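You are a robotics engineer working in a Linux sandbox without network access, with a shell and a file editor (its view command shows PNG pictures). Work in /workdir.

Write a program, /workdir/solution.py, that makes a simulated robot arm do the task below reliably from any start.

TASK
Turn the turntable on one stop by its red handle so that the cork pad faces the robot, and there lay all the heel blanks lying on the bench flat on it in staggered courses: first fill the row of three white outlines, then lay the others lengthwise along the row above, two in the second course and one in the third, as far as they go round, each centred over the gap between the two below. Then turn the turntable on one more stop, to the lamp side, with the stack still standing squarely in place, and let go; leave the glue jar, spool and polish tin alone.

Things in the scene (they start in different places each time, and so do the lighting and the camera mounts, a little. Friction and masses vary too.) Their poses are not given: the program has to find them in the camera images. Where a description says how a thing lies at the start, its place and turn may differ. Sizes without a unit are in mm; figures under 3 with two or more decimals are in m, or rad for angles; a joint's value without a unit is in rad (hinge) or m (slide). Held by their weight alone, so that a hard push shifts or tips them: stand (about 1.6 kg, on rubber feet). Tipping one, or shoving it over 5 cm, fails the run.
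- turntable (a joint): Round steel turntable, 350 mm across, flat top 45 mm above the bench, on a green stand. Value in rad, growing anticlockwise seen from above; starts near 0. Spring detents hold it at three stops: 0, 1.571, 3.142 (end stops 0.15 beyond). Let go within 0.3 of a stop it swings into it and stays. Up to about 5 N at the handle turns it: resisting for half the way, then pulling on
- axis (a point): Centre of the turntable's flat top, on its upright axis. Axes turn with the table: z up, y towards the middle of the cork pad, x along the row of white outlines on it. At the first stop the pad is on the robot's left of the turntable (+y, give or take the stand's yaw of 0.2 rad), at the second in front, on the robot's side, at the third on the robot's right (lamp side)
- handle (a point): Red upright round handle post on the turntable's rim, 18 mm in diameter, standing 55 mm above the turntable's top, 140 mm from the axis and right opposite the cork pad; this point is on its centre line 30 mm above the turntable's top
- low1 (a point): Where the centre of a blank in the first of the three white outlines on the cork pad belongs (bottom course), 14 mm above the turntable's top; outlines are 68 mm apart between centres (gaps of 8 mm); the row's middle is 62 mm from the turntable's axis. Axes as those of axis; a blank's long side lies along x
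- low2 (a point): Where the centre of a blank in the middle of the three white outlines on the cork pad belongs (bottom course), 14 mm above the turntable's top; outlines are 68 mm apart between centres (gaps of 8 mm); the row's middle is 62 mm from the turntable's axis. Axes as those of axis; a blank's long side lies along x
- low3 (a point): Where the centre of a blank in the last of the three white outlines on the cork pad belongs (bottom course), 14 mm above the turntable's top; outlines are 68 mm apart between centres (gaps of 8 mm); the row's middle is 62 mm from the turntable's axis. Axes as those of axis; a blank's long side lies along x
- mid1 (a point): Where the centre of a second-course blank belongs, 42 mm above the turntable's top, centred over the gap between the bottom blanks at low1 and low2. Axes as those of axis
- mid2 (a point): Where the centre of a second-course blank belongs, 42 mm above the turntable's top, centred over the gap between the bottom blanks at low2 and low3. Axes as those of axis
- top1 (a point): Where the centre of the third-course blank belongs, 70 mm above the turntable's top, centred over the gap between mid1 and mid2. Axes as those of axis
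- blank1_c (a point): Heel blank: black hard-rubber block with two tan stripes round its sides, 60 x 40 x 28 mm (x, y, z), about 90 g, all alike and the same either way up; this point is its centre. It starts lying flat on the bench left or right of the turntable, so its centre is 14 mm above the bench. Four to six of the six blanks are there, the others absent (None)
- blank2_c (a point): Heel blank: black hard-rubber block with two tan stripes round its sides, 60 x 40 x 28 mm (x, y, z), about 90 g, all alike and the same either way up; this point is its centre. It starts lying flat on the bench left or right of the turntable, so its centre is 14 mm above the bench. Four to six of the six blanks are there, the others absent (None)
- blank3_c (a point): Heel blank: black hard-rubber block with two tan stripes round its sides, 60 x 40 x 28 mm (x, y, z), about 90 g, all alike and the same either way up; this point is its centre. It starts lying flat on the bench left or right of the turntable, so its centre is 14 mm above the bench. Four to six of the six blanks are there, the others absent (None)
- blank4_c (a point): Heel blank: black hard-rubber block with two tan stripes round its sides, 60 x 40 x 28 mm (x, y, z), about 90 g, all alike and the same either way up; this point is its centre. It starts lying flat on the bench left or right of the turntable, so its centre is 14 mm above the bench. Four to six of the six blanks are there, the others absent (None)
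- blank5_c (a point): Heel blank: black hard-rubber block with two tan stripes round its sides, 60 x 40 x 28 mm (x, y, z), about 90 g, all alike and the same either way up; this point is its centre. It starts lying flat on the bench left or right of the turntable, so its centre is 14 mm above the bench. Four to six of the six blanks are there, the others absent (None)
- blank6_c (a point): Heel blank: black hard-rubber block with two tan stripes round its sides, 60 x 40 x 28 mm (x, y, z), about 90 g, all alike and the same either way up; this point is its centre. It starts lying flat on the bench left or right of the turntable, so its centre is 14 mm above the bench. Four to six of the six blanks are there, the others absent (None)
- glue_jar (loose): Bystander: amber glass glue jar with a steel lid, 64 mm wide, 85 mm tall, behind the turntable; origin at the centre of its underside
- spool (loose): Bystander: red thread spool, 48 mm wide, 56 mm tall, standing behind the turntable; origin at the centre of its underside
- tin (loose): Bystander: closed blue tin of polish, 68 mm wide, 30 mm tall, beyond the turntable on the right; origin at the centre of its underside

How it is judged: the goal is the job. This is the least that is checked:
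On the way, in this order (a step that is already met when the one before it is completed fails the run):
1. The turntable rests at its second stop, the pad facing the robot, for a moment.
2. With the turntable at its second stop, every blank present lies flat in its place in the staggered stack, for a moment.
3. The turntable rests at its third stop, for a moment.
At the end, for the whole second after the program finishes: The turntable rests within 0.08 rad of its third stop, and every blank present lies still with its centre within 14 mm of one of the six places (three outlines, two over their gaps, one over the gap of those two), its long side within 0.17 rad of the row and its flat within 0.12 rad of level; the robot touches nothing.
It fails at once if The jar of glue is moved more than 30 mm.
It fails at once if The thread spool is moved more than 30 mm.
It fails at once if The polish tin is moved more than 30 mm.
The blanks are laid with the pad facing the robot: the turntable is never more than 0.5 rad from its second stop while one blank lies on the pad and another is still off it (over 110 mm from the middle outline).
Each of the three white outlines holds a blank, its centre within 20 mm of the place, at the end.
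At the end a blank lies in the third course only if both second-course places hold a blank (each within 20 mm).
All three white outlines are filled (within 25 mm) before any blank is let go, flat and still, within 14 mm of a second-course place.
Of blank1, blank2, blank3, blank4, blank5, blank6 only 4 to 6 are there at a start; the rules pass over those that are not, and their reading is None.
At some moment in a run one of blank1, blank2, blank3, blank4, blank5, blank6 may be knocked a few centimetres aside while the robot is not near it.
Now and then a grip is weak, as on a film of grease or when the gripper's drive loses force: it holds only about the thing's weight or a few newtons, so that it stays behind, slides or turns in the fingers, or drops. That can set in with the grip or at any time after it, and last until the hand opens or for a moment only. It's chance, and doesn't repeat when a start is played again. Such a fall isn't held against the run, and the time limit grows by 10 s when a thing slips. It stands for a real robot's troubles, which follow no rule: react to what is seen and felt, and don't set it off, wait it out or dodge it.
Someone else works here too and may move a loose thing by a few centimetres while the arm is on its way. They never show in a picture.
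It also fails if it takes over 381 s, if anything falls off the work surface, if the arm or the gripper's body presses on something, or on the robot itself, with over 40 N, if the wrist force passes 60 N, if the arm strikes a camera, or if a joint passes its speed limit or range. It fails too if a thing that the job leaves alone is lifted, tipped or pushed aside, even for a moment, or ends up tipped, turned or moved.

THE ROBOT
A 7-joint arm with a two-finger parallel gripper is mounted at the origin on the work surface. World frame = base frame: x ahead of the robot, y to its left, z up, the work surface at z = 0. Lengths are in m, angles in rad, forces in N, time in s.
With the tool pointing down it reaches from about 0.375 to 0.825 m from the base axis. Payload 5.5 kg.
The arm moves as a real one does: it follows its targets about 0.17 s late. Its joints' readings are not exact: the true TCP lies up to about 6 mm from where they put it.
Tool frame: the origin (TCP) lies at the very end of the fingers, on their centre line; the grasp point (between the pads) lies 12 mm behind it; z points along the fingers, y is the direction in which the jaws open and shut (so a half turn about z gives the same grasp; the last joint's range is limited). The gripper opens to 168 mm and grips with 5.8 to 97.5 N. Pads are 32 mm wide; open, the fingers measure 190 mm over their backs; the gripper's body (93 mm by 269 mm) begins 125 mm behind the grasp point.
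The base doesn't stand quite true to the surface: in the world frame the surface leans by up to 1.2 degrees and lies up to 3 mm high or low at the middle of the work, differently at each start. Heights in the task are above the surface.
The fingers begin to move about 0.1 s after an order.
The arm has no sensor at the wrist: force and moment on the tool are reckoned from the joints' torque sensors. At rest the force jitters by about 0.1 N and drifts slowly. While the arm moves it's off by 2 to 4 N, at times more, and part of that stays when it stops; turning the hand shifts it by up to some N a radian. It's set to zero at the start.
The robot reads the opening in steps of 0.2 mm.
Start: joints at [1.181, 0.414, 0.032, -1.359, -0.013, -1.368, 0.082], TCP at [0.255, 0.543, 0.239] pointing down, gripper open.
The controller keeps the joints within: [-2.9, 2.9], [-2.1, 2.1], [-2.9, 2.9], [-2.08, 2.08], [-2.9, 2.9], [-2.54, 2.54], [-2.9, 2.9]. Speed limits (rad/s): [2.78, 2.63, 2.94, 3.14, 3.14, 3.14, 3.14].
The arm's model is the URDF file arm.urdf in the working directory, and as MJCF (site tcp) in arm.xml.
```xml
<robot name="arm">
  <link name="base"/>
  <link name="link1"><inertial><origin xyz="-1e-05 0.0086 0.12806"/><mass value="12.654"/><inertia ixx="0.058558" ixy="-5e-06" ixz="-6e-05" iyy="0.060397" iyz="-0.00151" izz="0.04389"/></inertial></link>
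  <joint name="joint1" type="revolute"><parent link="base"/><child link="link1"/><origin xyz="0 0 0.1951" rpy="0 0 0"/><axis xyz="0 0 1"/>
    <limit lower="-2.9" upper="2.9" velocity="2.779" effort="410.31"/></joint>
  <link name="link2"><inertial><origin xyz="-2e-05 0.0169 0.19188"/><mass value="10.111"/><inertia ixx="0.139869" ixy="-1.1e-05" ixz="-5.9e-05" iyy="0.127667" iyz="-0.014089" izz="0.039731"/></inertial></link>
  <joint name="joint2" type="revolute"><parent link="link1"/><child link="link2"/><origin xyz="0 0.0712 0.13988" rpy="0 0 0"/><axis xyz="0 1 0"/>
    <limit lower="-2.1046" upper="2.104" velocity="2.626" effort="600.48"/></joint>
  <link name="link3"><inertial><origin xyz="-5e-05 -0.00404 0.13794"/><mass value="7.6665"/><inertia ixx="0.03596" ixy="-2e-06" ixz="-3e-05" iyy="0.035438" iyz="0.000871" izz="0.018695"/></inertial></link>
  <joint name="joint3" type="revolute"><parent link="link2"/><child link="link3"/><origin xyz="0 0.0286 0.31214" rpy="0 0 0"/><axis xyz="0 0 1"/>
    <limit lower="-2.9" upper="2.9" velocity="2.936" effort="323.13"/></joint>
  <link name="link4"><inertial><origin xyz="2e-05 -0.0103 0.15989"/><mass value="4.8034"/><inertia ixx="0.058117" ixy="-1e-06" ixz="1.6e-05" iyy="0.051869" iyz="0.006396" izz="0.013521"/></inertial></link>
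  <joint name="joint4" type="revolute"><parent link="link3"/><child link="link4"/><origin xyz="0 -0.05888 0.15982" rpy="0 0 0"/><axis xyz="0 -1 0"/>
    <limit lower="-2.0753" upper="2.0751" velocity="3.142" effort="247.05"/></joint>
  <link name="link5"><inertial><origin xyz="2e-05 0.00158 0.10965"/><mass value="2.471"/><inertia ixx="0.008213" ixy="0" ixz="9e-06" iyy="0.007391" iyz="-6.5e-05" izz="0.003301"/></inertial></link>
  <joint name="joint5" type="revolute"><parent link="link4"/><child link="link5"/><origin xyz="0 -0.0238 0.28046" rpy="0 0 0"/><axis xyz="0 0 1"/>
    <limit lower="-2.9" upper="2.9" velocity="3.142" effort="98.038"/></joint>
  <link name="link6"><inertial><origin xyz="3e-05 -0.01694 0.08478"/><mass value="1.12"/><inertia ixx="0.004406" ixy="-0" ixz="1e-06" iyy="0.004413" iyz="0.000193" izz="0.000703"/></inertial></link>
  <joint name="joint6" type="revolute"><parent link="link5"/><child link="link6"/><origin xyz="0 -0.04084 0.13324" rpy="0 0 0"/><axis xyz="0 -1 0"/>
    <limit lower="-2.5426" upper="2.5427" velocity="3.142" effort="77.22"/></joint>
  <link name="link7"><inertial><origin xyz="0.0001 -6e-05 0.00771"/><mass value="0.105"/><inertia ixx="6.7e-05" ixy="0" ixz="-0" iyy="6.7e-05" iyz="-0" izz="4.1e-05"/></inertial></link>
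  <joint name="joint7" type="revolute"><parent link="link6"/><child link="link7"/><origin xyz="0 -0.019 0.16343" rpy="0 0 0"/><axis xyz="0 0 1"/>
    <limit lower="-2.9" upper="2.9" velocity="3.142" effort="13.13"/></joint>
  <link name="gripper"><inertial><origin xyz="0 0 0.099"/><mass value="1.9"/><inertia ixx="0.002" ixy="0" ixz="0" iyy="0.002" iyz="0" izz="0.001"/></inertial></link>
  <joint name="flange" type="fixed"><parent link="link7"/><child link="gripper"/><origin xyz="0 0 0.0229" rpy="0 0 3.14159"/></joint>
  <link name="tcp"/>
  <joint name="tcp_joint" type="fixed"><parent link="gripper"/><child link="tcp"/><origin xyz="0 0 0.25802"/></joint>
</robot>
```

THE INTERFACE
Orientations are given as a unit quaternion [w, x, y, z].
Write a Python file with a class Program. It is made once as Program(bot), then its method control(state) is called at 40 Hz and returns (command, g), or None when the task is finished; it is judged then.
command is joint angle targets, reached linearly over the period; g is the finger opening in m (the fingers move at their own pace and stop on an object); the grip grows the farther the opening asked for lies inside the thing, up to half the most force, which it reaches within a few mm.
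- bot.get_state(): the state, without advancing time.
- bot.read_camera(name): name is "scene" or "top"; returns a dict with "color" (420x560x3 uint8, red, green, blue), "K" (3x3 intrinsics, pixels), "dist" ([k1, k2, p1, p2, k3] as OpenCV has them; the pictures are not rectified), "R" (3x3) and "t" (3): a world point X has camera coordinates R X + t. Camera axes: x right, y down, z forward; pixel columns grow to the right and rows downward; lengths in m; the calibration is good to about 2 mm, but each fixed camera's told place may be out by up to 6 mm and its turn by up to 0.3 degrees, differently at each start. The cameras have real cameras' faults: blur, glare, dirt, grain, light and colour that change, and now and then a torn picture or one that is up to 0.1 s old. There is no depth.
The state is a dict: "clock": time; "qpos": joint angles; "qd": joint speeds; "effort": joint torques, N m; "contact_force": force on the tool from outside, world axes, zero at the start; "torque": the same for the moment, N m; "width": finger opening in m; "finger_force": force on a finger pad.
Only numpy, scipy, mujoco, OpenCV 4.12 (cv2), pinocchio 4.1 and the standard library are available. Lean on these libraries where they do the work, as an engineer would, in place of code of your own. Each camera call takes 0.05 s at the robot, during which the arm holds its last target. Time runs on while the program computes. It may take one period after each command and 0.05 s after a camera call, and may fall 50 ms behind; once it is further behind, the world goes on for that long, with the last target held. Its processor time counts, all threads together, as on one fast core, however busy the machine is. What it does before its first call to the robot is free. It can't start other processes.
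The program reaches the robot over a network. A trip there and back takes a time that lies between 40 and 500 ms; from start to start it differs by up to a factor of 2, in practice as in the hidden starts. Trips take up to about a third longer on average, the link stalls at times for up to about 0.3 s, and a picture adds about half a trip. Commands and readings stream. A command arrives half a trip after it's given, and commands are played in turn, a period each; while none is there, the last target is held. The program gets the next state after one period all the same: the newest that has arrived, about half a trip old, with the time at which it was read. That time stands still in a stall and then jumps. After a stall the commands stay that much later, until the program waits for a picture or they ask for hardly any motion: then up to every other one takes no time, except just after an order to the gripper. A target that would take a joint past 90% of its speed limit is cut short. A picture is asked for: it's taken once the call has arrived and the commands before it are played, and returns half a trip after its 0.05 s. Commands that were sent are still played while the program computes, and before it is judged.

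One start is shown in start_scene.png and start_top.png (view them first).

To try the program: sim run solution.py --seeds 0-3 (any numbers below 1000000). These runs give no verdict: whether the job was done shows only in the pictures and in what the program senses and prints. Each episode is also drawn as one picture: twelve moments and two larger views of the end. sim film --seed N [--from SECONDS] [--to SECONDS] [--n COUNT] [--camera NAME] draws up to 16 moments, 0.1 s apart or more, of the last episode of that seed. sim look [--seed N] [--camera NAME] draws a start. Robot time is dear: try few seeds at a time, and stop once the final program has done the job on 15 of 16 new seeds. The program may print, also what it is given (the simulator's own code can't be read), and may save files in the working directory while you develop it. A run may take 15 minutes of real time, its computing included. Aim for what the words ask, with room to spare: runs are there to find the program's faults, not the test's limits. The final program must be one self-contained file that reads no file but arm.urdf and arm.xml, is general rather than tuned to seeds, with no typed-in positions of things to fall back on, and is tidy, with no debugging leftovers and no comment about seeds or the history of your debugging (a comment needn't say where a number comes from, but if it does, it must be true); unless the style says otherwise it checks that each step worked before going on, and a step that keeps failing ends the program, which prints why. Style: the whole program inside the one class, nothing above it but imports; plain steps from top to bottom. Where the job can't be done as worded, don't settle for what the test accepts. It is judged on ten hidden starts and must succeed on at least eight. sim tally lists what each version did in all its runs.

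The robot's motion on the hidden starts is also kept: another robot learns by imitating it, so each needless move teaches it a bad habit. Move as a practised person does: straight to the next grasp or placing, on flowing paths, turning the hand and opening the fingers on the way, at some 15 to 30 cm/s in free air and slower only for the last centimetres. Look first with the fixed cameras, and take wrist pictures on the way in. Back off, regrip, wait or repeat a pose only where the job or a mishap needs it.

View /workdir/start_scene.png

View /workdir/start_top.png

```bash
cd /workdir; ls -la; cat arm.xml; sim --help; nproc; python -V
```

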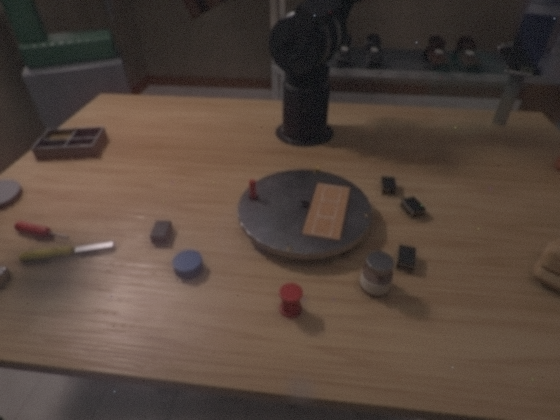

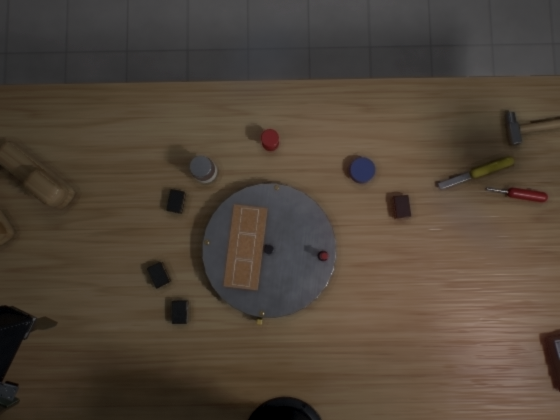

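```text
total 516
drwxr-xr-x  3 agent agent   4096 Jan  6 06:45 .
drwxr-xr-x 23 root  root    4096 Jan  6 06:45 ..
-rw-r--r--  1 agent agent   3487 Jan  1  1970 arm.urdf
-rw-r--r--  1 agent agent   2422 Jan  1  1970 arm.xml
drwxr-xr-x  2 agent agent   4096 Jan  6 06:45 pics
-rw-r--r--  1 agent agent 309842 Jan  1  1970 start_scene.png
-rw-r--r--  1 agent agent 195099 Jan  1  1970 start_top.png
<mujoco model="arm">
  <compiler angle="radian" eulerseq="XYZ"/>
  <worldbody>
    <body name="link1" pos="0 0 0.1951" euler="0 0 0">
      <joint name="joint1" axis="0 0 1" range="-2.9 2.9" armature="19.9"/>
      <inertial pos="-1e-05 0.0086 0.12806" mass="12.654" fullinertia="0.058558 0.060397 0.04389 -5e-06 -6e-05 -0.00151"/>
      <body name="link2" pos="0 0.0712 0.13988" euler="0 0 0">
        <joint name="joint2" axis="0 1 0" range="-2.1046 2.104" armature="34.1"/>
        <inertial pos="-2e-05 0.0169 0.19188" mass="10.111" fullinertia="0.139869 0.127667 0.039731 -1.1e-05 -5.9e-05 -0.014089"/>
        <body name="link3" pos="0 0.0286 0.31214" euler="0 0 0">
          <joint name="joint3" axis="0 0 1" range="-2.9 2.9" armature="11.5"/>
          <inertial pos="-5e-05 -0.00404 0.13794" mass="7.6665" fullinertia="0.03596 0.035438 0.018695 -2e-06 -3e-05 0.000871"/>
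          <body name="link4" pos="0 -0.05888 0.15982" euler="0 0 0">
            <joint name="joint4" axis="0 -1 0" range="-2.0753 2.0751" armature="6.62"/>
            <inertial pos="2e-05 -0.0103 0.15989" mass="4.8034" fullinertia="0.058117 0.051869 0.013521 -1e-06 1.6e-05 0.006396"/>
            <body name="link5" pos="0 -0.0238 0.28046" euler="0 0 0">
              <joint name="joint5" axis="0 0 1" range="-2.9 2.9" armature="0.701"/>
              <inertial pos="2e-05 0.00158 0.10965" mass="2.471" fullinertia="0.008213 0.007391 0.003301 0 9e-06 -6.5e-05"/>
              <body name="link6" pos="0 -0.04084 0.13324" euler="0 0 0">
                <joint name="joint6" axis="0 -1 0" range="-2.5426 2.5427" armature="0.467"/>
                <inertial pos="3e-05 -0.01694 0.08478" mass="1.12" fullinertia="0.004406 0.004413 0.000703 -0 1e-06 0.000193"/>
                <body name="link7" pos="0 -0.019 0.16343" euler="0 0 0">
                  <joint name="joint7" axis="0 0 1" range="-2.9 2.9" armature="0.0969"/>
                  <inertial pos="0.0001 -6e-05 0.00771" mass="0.105" fullinertia="6.7e-05 6.7e-05 4.1e-05 0 -0 -0"/>
                  <body name="gripper" pos="0 0 0.0229" euler="0 0 3.14159">
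                    <inertial pos="0 0 0.099" mass="1.9" diaginertia="0.002 0.002 0.001"/>
                    <site name="tcp" pos="0 0 0.25802"/>
                  </body>
                </body>
              </body>
            </body>
          </body>
        </body>
      </body>
    </body>
  </worldbody>
</mujoco>usage: sim [-h] {run,look,film,tally} ...

positional arguments:
  {run,look,film,tally}

options:
  -h, --help            show this help message and exit
4
Python 3.13.15
```

```bash
cd /workdir; for c in run look film tally; do sim $c --help; done; ls pics; for s in 0 1 2 3 4 5; do sim look --seed $s; done; ls pics
```

```text
usage: sim run [-h] [--seeds SEEDS] [--film] program

positional arguments:
  program

options:
  -h, --help     show this help message and exit
  --seeds SEEDS
  --film
usage: sim look [-h] [--seed SEED] [--camera CAMERA]

options:
  -h, --help       show this help message and exit
  --seed SEED
  --camera CAMERA
usage: sim film [-h] [--seed SEED] [--from START] [--to STOP] [--n N]
                [--camera CAMERA]

options:
  -h, --help       show this help message and exit
  --seed SEED
  --from START
  --to STOP
  --n N
  --camera CAMERA
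usage: sim tally [-h] [program]

positional arguments:
  program

options:
  -h, --help  show this help message and exit
picture: /workdir/pics/look_1.png
picture: /workdir/pics/look_2.png
picture: /workdir/pics/look_3.png
picture: /workdir/pics/look_4.png
picture: /workdir/pics/look_5.png
picture: /workdir/pics/look_6.png
look_1.png
look_2.png
look_3.png
look_4.png
look_5.png
look_6.png
```

```bash
cd /workdir; python -c "
import cv2
for i in range(1,7): print(cv2.imread(f'pics/look_{i}.png').shape)"
```

View /workdir/pics/look_1.png

```text
(420, 560, 3)
(420, 560, 3)
(420, 560, 3)
(420, 560, 3)
(420, 560, 3)
(420, 560, 3)
```

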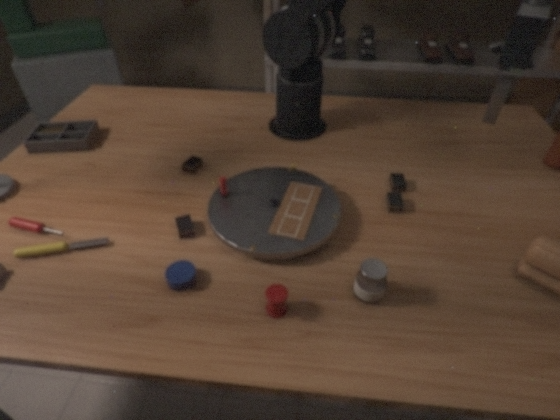

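```bash
cd /workdir; mkdir -p data; cat > grab.py <<'E'
import numpy as np, pickle, glob, time, os
class Program:
    def __init__(s, bot):
        s.bot=bot; s.n=0; s.log=[]
    def control(s, st):
        s.n+=1
        if s.n==1:
            s.q=np.array(st['qpos']); print(st)
            s.d={'top':[], 'scene':[]}
            for i in range(4):
                for c in s.d:
                    s.d[c].append(s.bot.read_camera(c)); print(c, s.bot.get_state()['clock'],end='; ')
        s.log.append(st['clock'])
        if s.n<10: return s.q, 0.168
        print(np.round(s.log,3))
        k=len(glob.glob('/workdir/data/s*.pkl'))
        pickle.dump(s.d,open(f'/workdir/data/s{time.time():.3f}.pkl','wb'))
        for c in s.d: print({k:v for k,v in s.d[c][0].items() if k!='color'})
        return None
E
time sim run grab.py --seeds 0-7; ls data pics
```

```text
seed 0: ran (4.25 s)
  peaks (forces smoothed over 0.04 s; joint_speed as a share of its limit): {'wrist_N': 0.04, 'joint_speed': 0.0}
  printed:
    {'clock': 0.0, 'qpos': array([ 1.18049573,  0.41457325,  0.03216503, -1.35975249, -0.01312344,
           -1.36841073,  0.08151085]), 'qd': array([-0.00059374, -0.00020461, -0.00054464, -0.00016184,  0.00016592,
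            0.00162159,  0.00021012]), 'effort': array([-1.86980034e-01, -7.13428617e+01, -3.91540272e+00,  2.88995637e+01,
           -1.77873567e+00, -5.68606945e-02,  2.12578143e-02]), 'contact_force': array([0., 0., 0.]), 'torque': array([-0.0015593 , -0.00100861, -0.00234543]), 'finger_force': 0.0, 'width': 0.167622}
    top 0.25; scene 0.55; top 0.8667; scene 1.2083; top 1.5417; scene 1.8583; top 2.1833; scene 2.5333; [0.    2.55  2.583 2.608 2.625 2.65  2.675 2.7   2.733 2.758]
    {'K': array([[464.2925,   0.    , 279.5   ],
           [  0.    , 464.2925, 209.5   ],
           [  0.    ,   0.    ,   1.    ]]), 'dist': array([0., 0., 0., 0., 0.]), 'R': array([[-0.00734429, -0.99993184, -0.00907586],
           [-0.99453312,  0.00824946, -0.10409528],
           [ 0.10416305,  0.00826174, -0.99452592]]), 't': array([-0.01183046,  0.58844188,  1.17829624])}
    {'K': array([[376.075,   0.   , 280.375],
           [  0.   , 375.9  , 209.85 ],
           [  0.   ,   0.   ,   1.   ]]), 'dist': array([-0.028 ,  0.0185,  0.    ,  0.    ,  0.    ]), 'R': array([[-0.10491761,  0.99432146,  0.01780821],
           [ 0.65088544,  0.08219618, -0.75471314],
           [-0.75189124, -0.0675916 , -0.65581319]]), 't': array([ 0.05990484, -0.3019442 ,  1.40344052])}
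seed 1: ran (3.41 s)
  peaks (forces smoothed over 0.04 s; joint_speed as a share of its limit): {'wrist_N': 0.08, 'joint_speed': 0.0}
  printed:
    {'clock': 0.0, 'qpos': array([ 1.18051259,  0.41456224,  0.03215774, -1.35975743, -0.01311825,
           -1.36840001,  0.08149696]), 'qd': array([-5.63203623e-04, -8.14070661e-05,  4.74721185e-04,  6.76963957e-04,
            5.16219810e-04,  4.14845742e-04,  4.87231857e-05]), 'effort': array([-1.23199666e+00, -8.89298893e+01, -4.08633192e+00,  3.54713188e+01,
           -1.83016185e+00,  5.90096180e-02,  2.09129200e-02]), 'contact_force': array([0., 0., 0.]), 'torque': array([ 0.00231449, -0.00529545,  0.00156671]), 'finger_force': 0.0, 'width': 0.167622}
    top 0.1667; scene 0.3917; top 0.625; scene 0.85; top 1.075; scene 1.3083; top 1.5333; scene 1.7583; [0.    1.783 1.808 1.833 1.858 1.883 1.908 1.933 1.958 1.983]
    {'K': array([[464.2925,   0.    , 279.5   ],
           [  0.    , 464.2925, 209.5   ],
           [  0.    ,   0.    ,   1.    ]]), 'dist': array([0., 0., 0., 0., 0.]), 'R': array([[-2.04281667e-02, -9.99791246e-01, -3.92743790e-04],
           [-9.95132332e-01,  2.03708497e-02, -9.64192408e-02],
           [ 9.64071135e-02, -1.57883628e-03, -9.95340733e-01]]), 't': array([0.00891397, 0.58301567, 1.20340146])}
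    {'K': array([[376.075,   0.   , 280.375],
           [  0.   , 375.9  , 209.85 ],
           [  0.   ,   0.   ,   1.   ]]), 'dist': array([-0.028 ,  0.0185,  0.    ,  0.    ,  0.    ]), 'R': array([[-0.06165678,  0.99807774,  0.00626565],
           [ 0.62017919,  0.04322903, -0.78326817],
           [-0.78203338, -0.04440797, -0.62165241]]), 't': array([ 0.02964074, -0.28950166,  1.39420976])}
seed 2: ran (3.21 s)
  peaks (forces smoothed over 0.04 s; joint_speed as a share of its limit): {'wrist_N': 0.03, 'joint_speed': 0.0}
  printed:
    {'clock': 0.0, 'qpos': array([ 1.18050966,  0.41458269,  0.03215914, -1.35975033, -0.01312995,
           -1.36838465,  0.08150173]), 'qd': array([ 4.07645929e-04,  3.08206799e-04,  3.17814461e-04, -3.67096663e-04,
            2.96968897e-04,  4.56941161e-04, -9.14140447e-05]), 'effort': array([ 6.47893622e-02, -7.16621679e+01, -3.89208691e+00,  3.51761122e+01,
           -1.75487890e+00, -7.98309115e-02, -3.66539504e-03]), 'contact_force': array([0., 0., 0.]), 'torque': array([ 0.0005829 ,  0.00304101, -0.00165625]), 'finger_force': 0.0, 'width': 0.167622}
    top 0.15; scene 0.3583; top 0.5583; scene 0.7667; top 0.9583; scene 1.1667; top 1.3667; scene 1.575; [0.    1.592 1.625 1.65  1.675 1.7   1.725 1.75  1.775 1.8  ]
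    {'K': array([[464.2925,   0.    , 279.5   ],
           [  0.    , 464.2925, 209.5   ],
           [  0.    ,   0.    ,   1.    ]]), 'dist': array([0., 0., 0., 0., 0.]), 'R': array([[ 0.01205886, -0.99984827,  0.01257078],
           [-0.99362767, -0.01339089, -0.111914  ],
           [ 0.11206535, -0.01114112, -0.99363838]]), 't': array([-0.0246751 ,  0.58831027,  1.19963181])}
    {'K': array([[376.075,   0.   , 280.375],
           [  0.   , 375.9  , 209.85 ],
           [  0.   ,   0.   ,   1.   ]]), 'dist': array([-0.028 ,  0.0185,  0.    ,  0.    ,  0.    ]), 'R': array([[-0.11293366,  0.9935908 , -0.00482902],
           [ 0.64568076,  0.06969369, -0.76042037],
           [-0.75521013, -0.08899507, -0.64941323]]), 't': array([ 0.08158766, -0.31323553,  1.40712096])}
seed 3: ran (3.23 s)
  peaks (forces smoothed over 0.04 s; joint_speed as a share of its limit): {'wrist_N': 0.08, 'joint_speed': 0.0}
  printed:
    {'clock': 0.0, 'qpos': array([ 1.18049104,  0.4145747 ,  0.0321443 , -1.35975121, -0.01311742,
           -1.36839461,  0.08150387]), 'qd': array([-7.90922603e-05,  6.14696765e-04,  2.04550816e-05, -4.62002908e-04,
            2.05716805e-04,  3.23640360e-04, -4.41955358e-05]), 'effort': array([ 1.34986766e+00, -9.10279323e+01, -3.28952543e+00,  3.51707254e+01,
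           -2.04255084e+00, -5.54246269e-02,  2.57235489e-02]), 'contact_force': array([0., 0., 0.]), 'torque': array([-0.0015404 , -0.00214143, -0.00327462]), 'finger_force': 0.0, 'width': 0.167622}
    top 0.15; scene 0.3583; top 0.5667; scene 0.775; top 0.9833; scene 1.1833; top 1.3917; scene 1.6; [0.    1.625 1.65  1.675 1.7   1.717 1.75  1.775 1.792 1.817]
    {'K': array([[464.2925,   0.    , 279.5   ],
           [  0.    , 464.2925, 209.5   ],
           [  0.    ,   0.    ,   1.    ]]), 'dist': array([0., 0., 0., 0., 0.]), 'R': array([[ 0.02357563, -0.99963096, -0.01349587],
           [-0.99481247, -0.02212147, -0.09929144],
           [ 0.09895624,  0.01576672, -0.99496687]]), 't': array([-0.00274397,  0.56591852,  1.20292722])}
    {'K': array([[376.075,   0.   , 280.375],
           [  0.   , 375.9  , 209.85 ],
           [  0.   ,   0.   ,   1.   ]]), 'dist': array([-0.028 ,  0.0185,  0.    ,  0.    ,  0.    ]), 'R': array([[-0.09829191,  0.99515434, -0.00255636],
           [ 0.6616924 ,  0.06343658, -0.74708699],
           [-0.7433047 , -0.07512413, -0.66472136]]), 't': array([ 0.07154014, -0.3257338 ,  1.39949713])}
seed 4: ran (4.0 s)
  peaks (forces smoothed over 0.04 s; joint_speed as a share of its limit): {'wrist_N': 0.08, 'joint_speed': 0.0}
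  printed:
    {'clock': 0.0, 'qpos': array([ 1.18051058,  0.41456256,  0.03215796, -1.35974641, -0.01311823,
           -1.36840446,  0.08148871]), 'qd': array([-0.00014713, -0.0001785 , -0.0001926 ,  0.00012299,  0.00030222,
           -0.00012332,  0.00018432]), 'effort': array([-8.53763342e-01, -8.89470271e+01, -3.94332568e+00,  3.54557222e+01,
           -2.26076223e+00,  8.55016893e-02, -9.26745976e-03]), 'contact_force': array([0., 0., 0.]), 'torque': array([ 0.00608233, -0.00436858,  0.00653172]), 'finger_force': 0.0, 'width': 0.167622}
    top 0.225; scene 0.525; top 0.8417; scene 1.125; top 1.4167; scene 1.725; top 2.0167; scene 2.3; [0.    2.325 2.35  2.383 2.408 2.433 2.45  2.475 2.5   2.525]
    {'K': array([[464.2925,   0.    , 279.5   ],
           [  0.    , 464.2925, 209.5   ],
           [  0.    ,   0.    ,   1.    ]]), 'dist': array([0., 0., 0., 0., 0.]), 'R': array([[ 0.01307876, -0.9998269 , -0.0132332 ],
           [-0.99424975, -0.0115968 , -0.10645632],
           [ 0.10628443,  0.01454943, -0.99422932]]), 't': array([2.81923827e-04, 5.92004500e-01, 1.20156476e+00])}
    {'K': array([[376.075,   0.   , 280.375],
           [  0.   , 375.9  , 209.85 ],
           [  0.   ,   0.   ,   1.   ]]), 'dist': array([-0.028 ,  0.0185,  0.    ,  0.    ,  0.    ]), 'R': array([[-0.08959419,  0.99591226, -0.01147419],
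           [ 0.61502874,  0.04626024, -0.78714652],
           [-0.78339807, -0.07758071, -0.61665931]]), 't': array([ 0.03690596, -0.26456136,  1.42315601])}
seed 5: ran (4.37 s)
  peaks (forces smoothed over 0.04 s; joint_speed as a share of its limit): {'wrist_N': 0.08, 'joint_speed': 0.0}
  printed:
    {'clock': 0.0, 'qpos': array([ 1.18050607,  0.4145705 ,  0.03215765, -1.35976173, -0.01311825,
           -1.36840232,  0.08148641]), 'qd': array([-0.00038085, -0.00044952,  0.00011775,  0.00031978,  0.00036447,
           -0.00115489, -0.00043956]), 'effort': array([-2.28899888e-01, -9.13512029e+01, -4.03313346e+00,  3.51250911e+01,
           -1.79884120e+00, -9.62136582e-02,  3.07151657e-02]), 'contact_force': array([0., 0., 0.]), 'torque': array([-0.00051403,  0.00137589,  0.00220556]), 'finger_force': 0.0, 'width': 0.167622}
    top 0.2583; scene 0.5917; top 0.9333; scene 1.2667; top 1.625; scene 1.9583; top 2.3; scene 2.625; [0.    2.65  2.675 2.708 2.717 2.758 2.783 2.808 2.825 2.858]
    {'K': array([[464.2925,   0.    , 279.5   ],
           [  0.    , 464.2925, 209.5   ],
           [  0.    ,   0.    ,   1.    ]]), 'dist': array([0., 0., 0., 0., 0.]), 'R': array([[-1.60988712e-02, -9.99870394e-01, -1.44308876e-04],
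           [-9.94992842e-01,  1.60345761e-02, -9.86515888e-02],
           [ 9.86411170e-02, -1.44459292e-03, -9.95122024e-01]]), 't': array([-0.00501167,  0.57616939,  1.19010167])}
    {'K': array([[376.075,   0.   , 280.375],
           [  0.   , 375.9  , 209.85 ],
           [  0.   ,   0.   ,   1.   ]]), 'dist': array([-0.028 ,  0.0185,  0.    ,  0.    ,  0.    ]), 'R': array([[-0.10992497,  0.99341653,  0.03225058],
           [ 0.64103873,  0.09565551, -0.76152437],
           [-0.75959585, -0.06303667, -0.6473334 ]]), 't': array([ 0.07422373, -0.30037712,  1.40045614])}
seed 6: ran (3.85 s)
  peaks (forces smoothed over 0.04 s; joint_speed as a share of its limit): {'wrist_N': 0.08, 'joint_speed': 0.0}
  printed:
    {'clock': 0.0, 'qpos': array([ 1.18050368,  0.41455752,  0.03215856, -1.35975471, -0.01312877,
           -1.36839347,  0.08149875]), 'qd': array([ 1.03438919e-04, -5.69808801e-04, -1.77134867e-04,  9.27447990e-05,
            2.88133347e-04, -2.77356742e-06,  1.51507017e-04]), 'effort': array([-1.08506399e+00, -8.94659956e+01, -4.12631569e+00,  3.53855039e+01,
           -1.86458136e+00,  3.18018924e-02,  4.83453661e-03]), 'contact_force': array([0., 0., 0.]), 'torque': array([0.00267588, 0.00097378, 0.00124109]), 'finger_force': 0.0, 'width': 0.167622}
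    top 0.1917; scene 0.45; top 0.725; scene 0.95; top 1.3667; scene 1.6417; top 1.9083; scene 2.175; [0.    2.192 2.225 2.242 2.267 2.3   2.325 2.342 2.375 2.4  ]
    {'K': array([[464.2925,   0.    , 279.5   ],
           [  0.    , 464.2925, 209.5   ],
           [  0.    ,   0.    ,   1.    ]]), 'dist': array([0., 0., 0., 0., 0.]), 'R': array([[ 0.01045816, -0.99994092, -0.00296388],
           [-0.99720658, -0.01021024, -0.07399175],
           [ 0.07395712,  0.00372942, -0.99725445]]), 't': array([-0.02301033,  0.59069838,  1.20745408])}
    {'K': array([[376.075,   0.   , 280.375],
           [  0.   , 375.9  , 209.85 ],
           [  0.   ,   0.   ,   1.   ]]), 'dist': array([-0.028 ,  0.0185,  0.    ,  0.    ,  0.    ]), 'R': array([[-0.07947032,  0.99680262,  0.00830632],
           [ 0.63834409,  0.05728865, -0.76761633],
           [-0.76563783, -0.05570043, -0.64085581]]), 't': array([ 0.03754682, -0.29623372,  1.40710695])}
seed 7: ran (3.4 s)
  peaks (forces smoothed over 0.04 s; joint_speed as a share of its limit): {'wrist_N': 0.08, 'joint_speed': 0.0}
  printed:
    {'clock': 0.0, 'qpos': array([ 1.18049151,  0.41458013,  0.0321523 , -1.35976684, -0.01312198,
           -1.3683991 ,  0.08149835]), 'qd': array([ 1.91504393e-04, -8.48205000e-05,  4.85534468e-04, -7.95512420e-04,
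            3.02520793e-04,  5.60455125e-04, -1.20779824e-04]), 'effort': array([ 5.11429503e-01, -9.16356684e+01, -3.79899006e+00,  2.88225482e+01,
           -2.15458816e+00, -1.32819501e-01,  2.29525502e-02]), 'contact_force': array([0., 0., 0.]), 'torque': array([-0.00326638,  0.00218745,  0.00592593]), 'finger_force': 0.0, 'width': 0.167622}
    top 0.1667; scene 0.3917; top 0.625; scene 0.85; top 1.0667; scene 1.2917; top 1.525; scene 1.75; [0.    1.775 1.8   1.825 1.842 1.875 1.9   1.925 1.95  1.975]
    {'K': array([[464.2925,   0.    , 279.5   ],
           [  0.    , 464.2925, 209.5   ],
           [  0.    ,   0.    ,   1.    ]]), 'dist': array([0., 0., 0., 0., 0.]), 'R': array([[ 0.02902503, -0.99913739, -0.02969881],
           [-0.99148187, -0.02500319, -0.12782228],
           [ 0.12696946,  0.03315587, -0.99135233]]), 't': array([-0.00716466,  0.58448243,  1.17039912])}
    {'K': array([[376.075,   0.   , 280.375],
           [  0.   , 375.9  , 209.85 ],
           [  0.   ,   0.   ,   1.   ]]), 'dist': array([-0.028 ,  0.0185,  0.    ,  0.    ,  0.    ]), 'R': array([[-0.07922735,  0.99684285, -0.00523149],
           [ 0.64602841,  0.04734702, -0.76184353],
           [-0.75919057, -0.06373853, -0.64773997]]), 't': array([ 0.06041989, -0.30363305,  1.37388709])}
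seed 0 drawn, picture: /workdir/pics/film_8_0.png
seed 1 drawn, picture: /workdir/pics/film_8_1.png
seed 2 drawn, picture: /workdir/pics/film_8_2.png
seed 3 drawn, picture: /workdir/pics/film_8_3.png
seed 4 drawn, picture: /workdir/pics/film_8_4.png
seed 5 drawn, picture: /workdir/pics/film_8_5.png
seed 6 drawn, picture: /workdir/pics/film_8_6.png
seed 7 drawn, picture: /workdir/pics/film_8_7.png
8 run
data:
s1799217992.734.pkl
s1799217992.887.pkl
s1799217993.275.pkl
s1799217993.936.pkl
s1799218003.800.pkl
s1799218003.922.pkl
s1799218005.859.pkl
s1799218006.524.pkl

pics:
film_8_0.png
film_8_1.png
film_8_2.png
film_8_3.png
film_8_4.png
film_8_5.png
film_8_6.png
film_8_7.png
look_1.png
look_2.png
look_3.png
look_4.png
look_5.png
look_6.png

real	0m31.394s
user	0m0.038s
sys	0m0.011s
```

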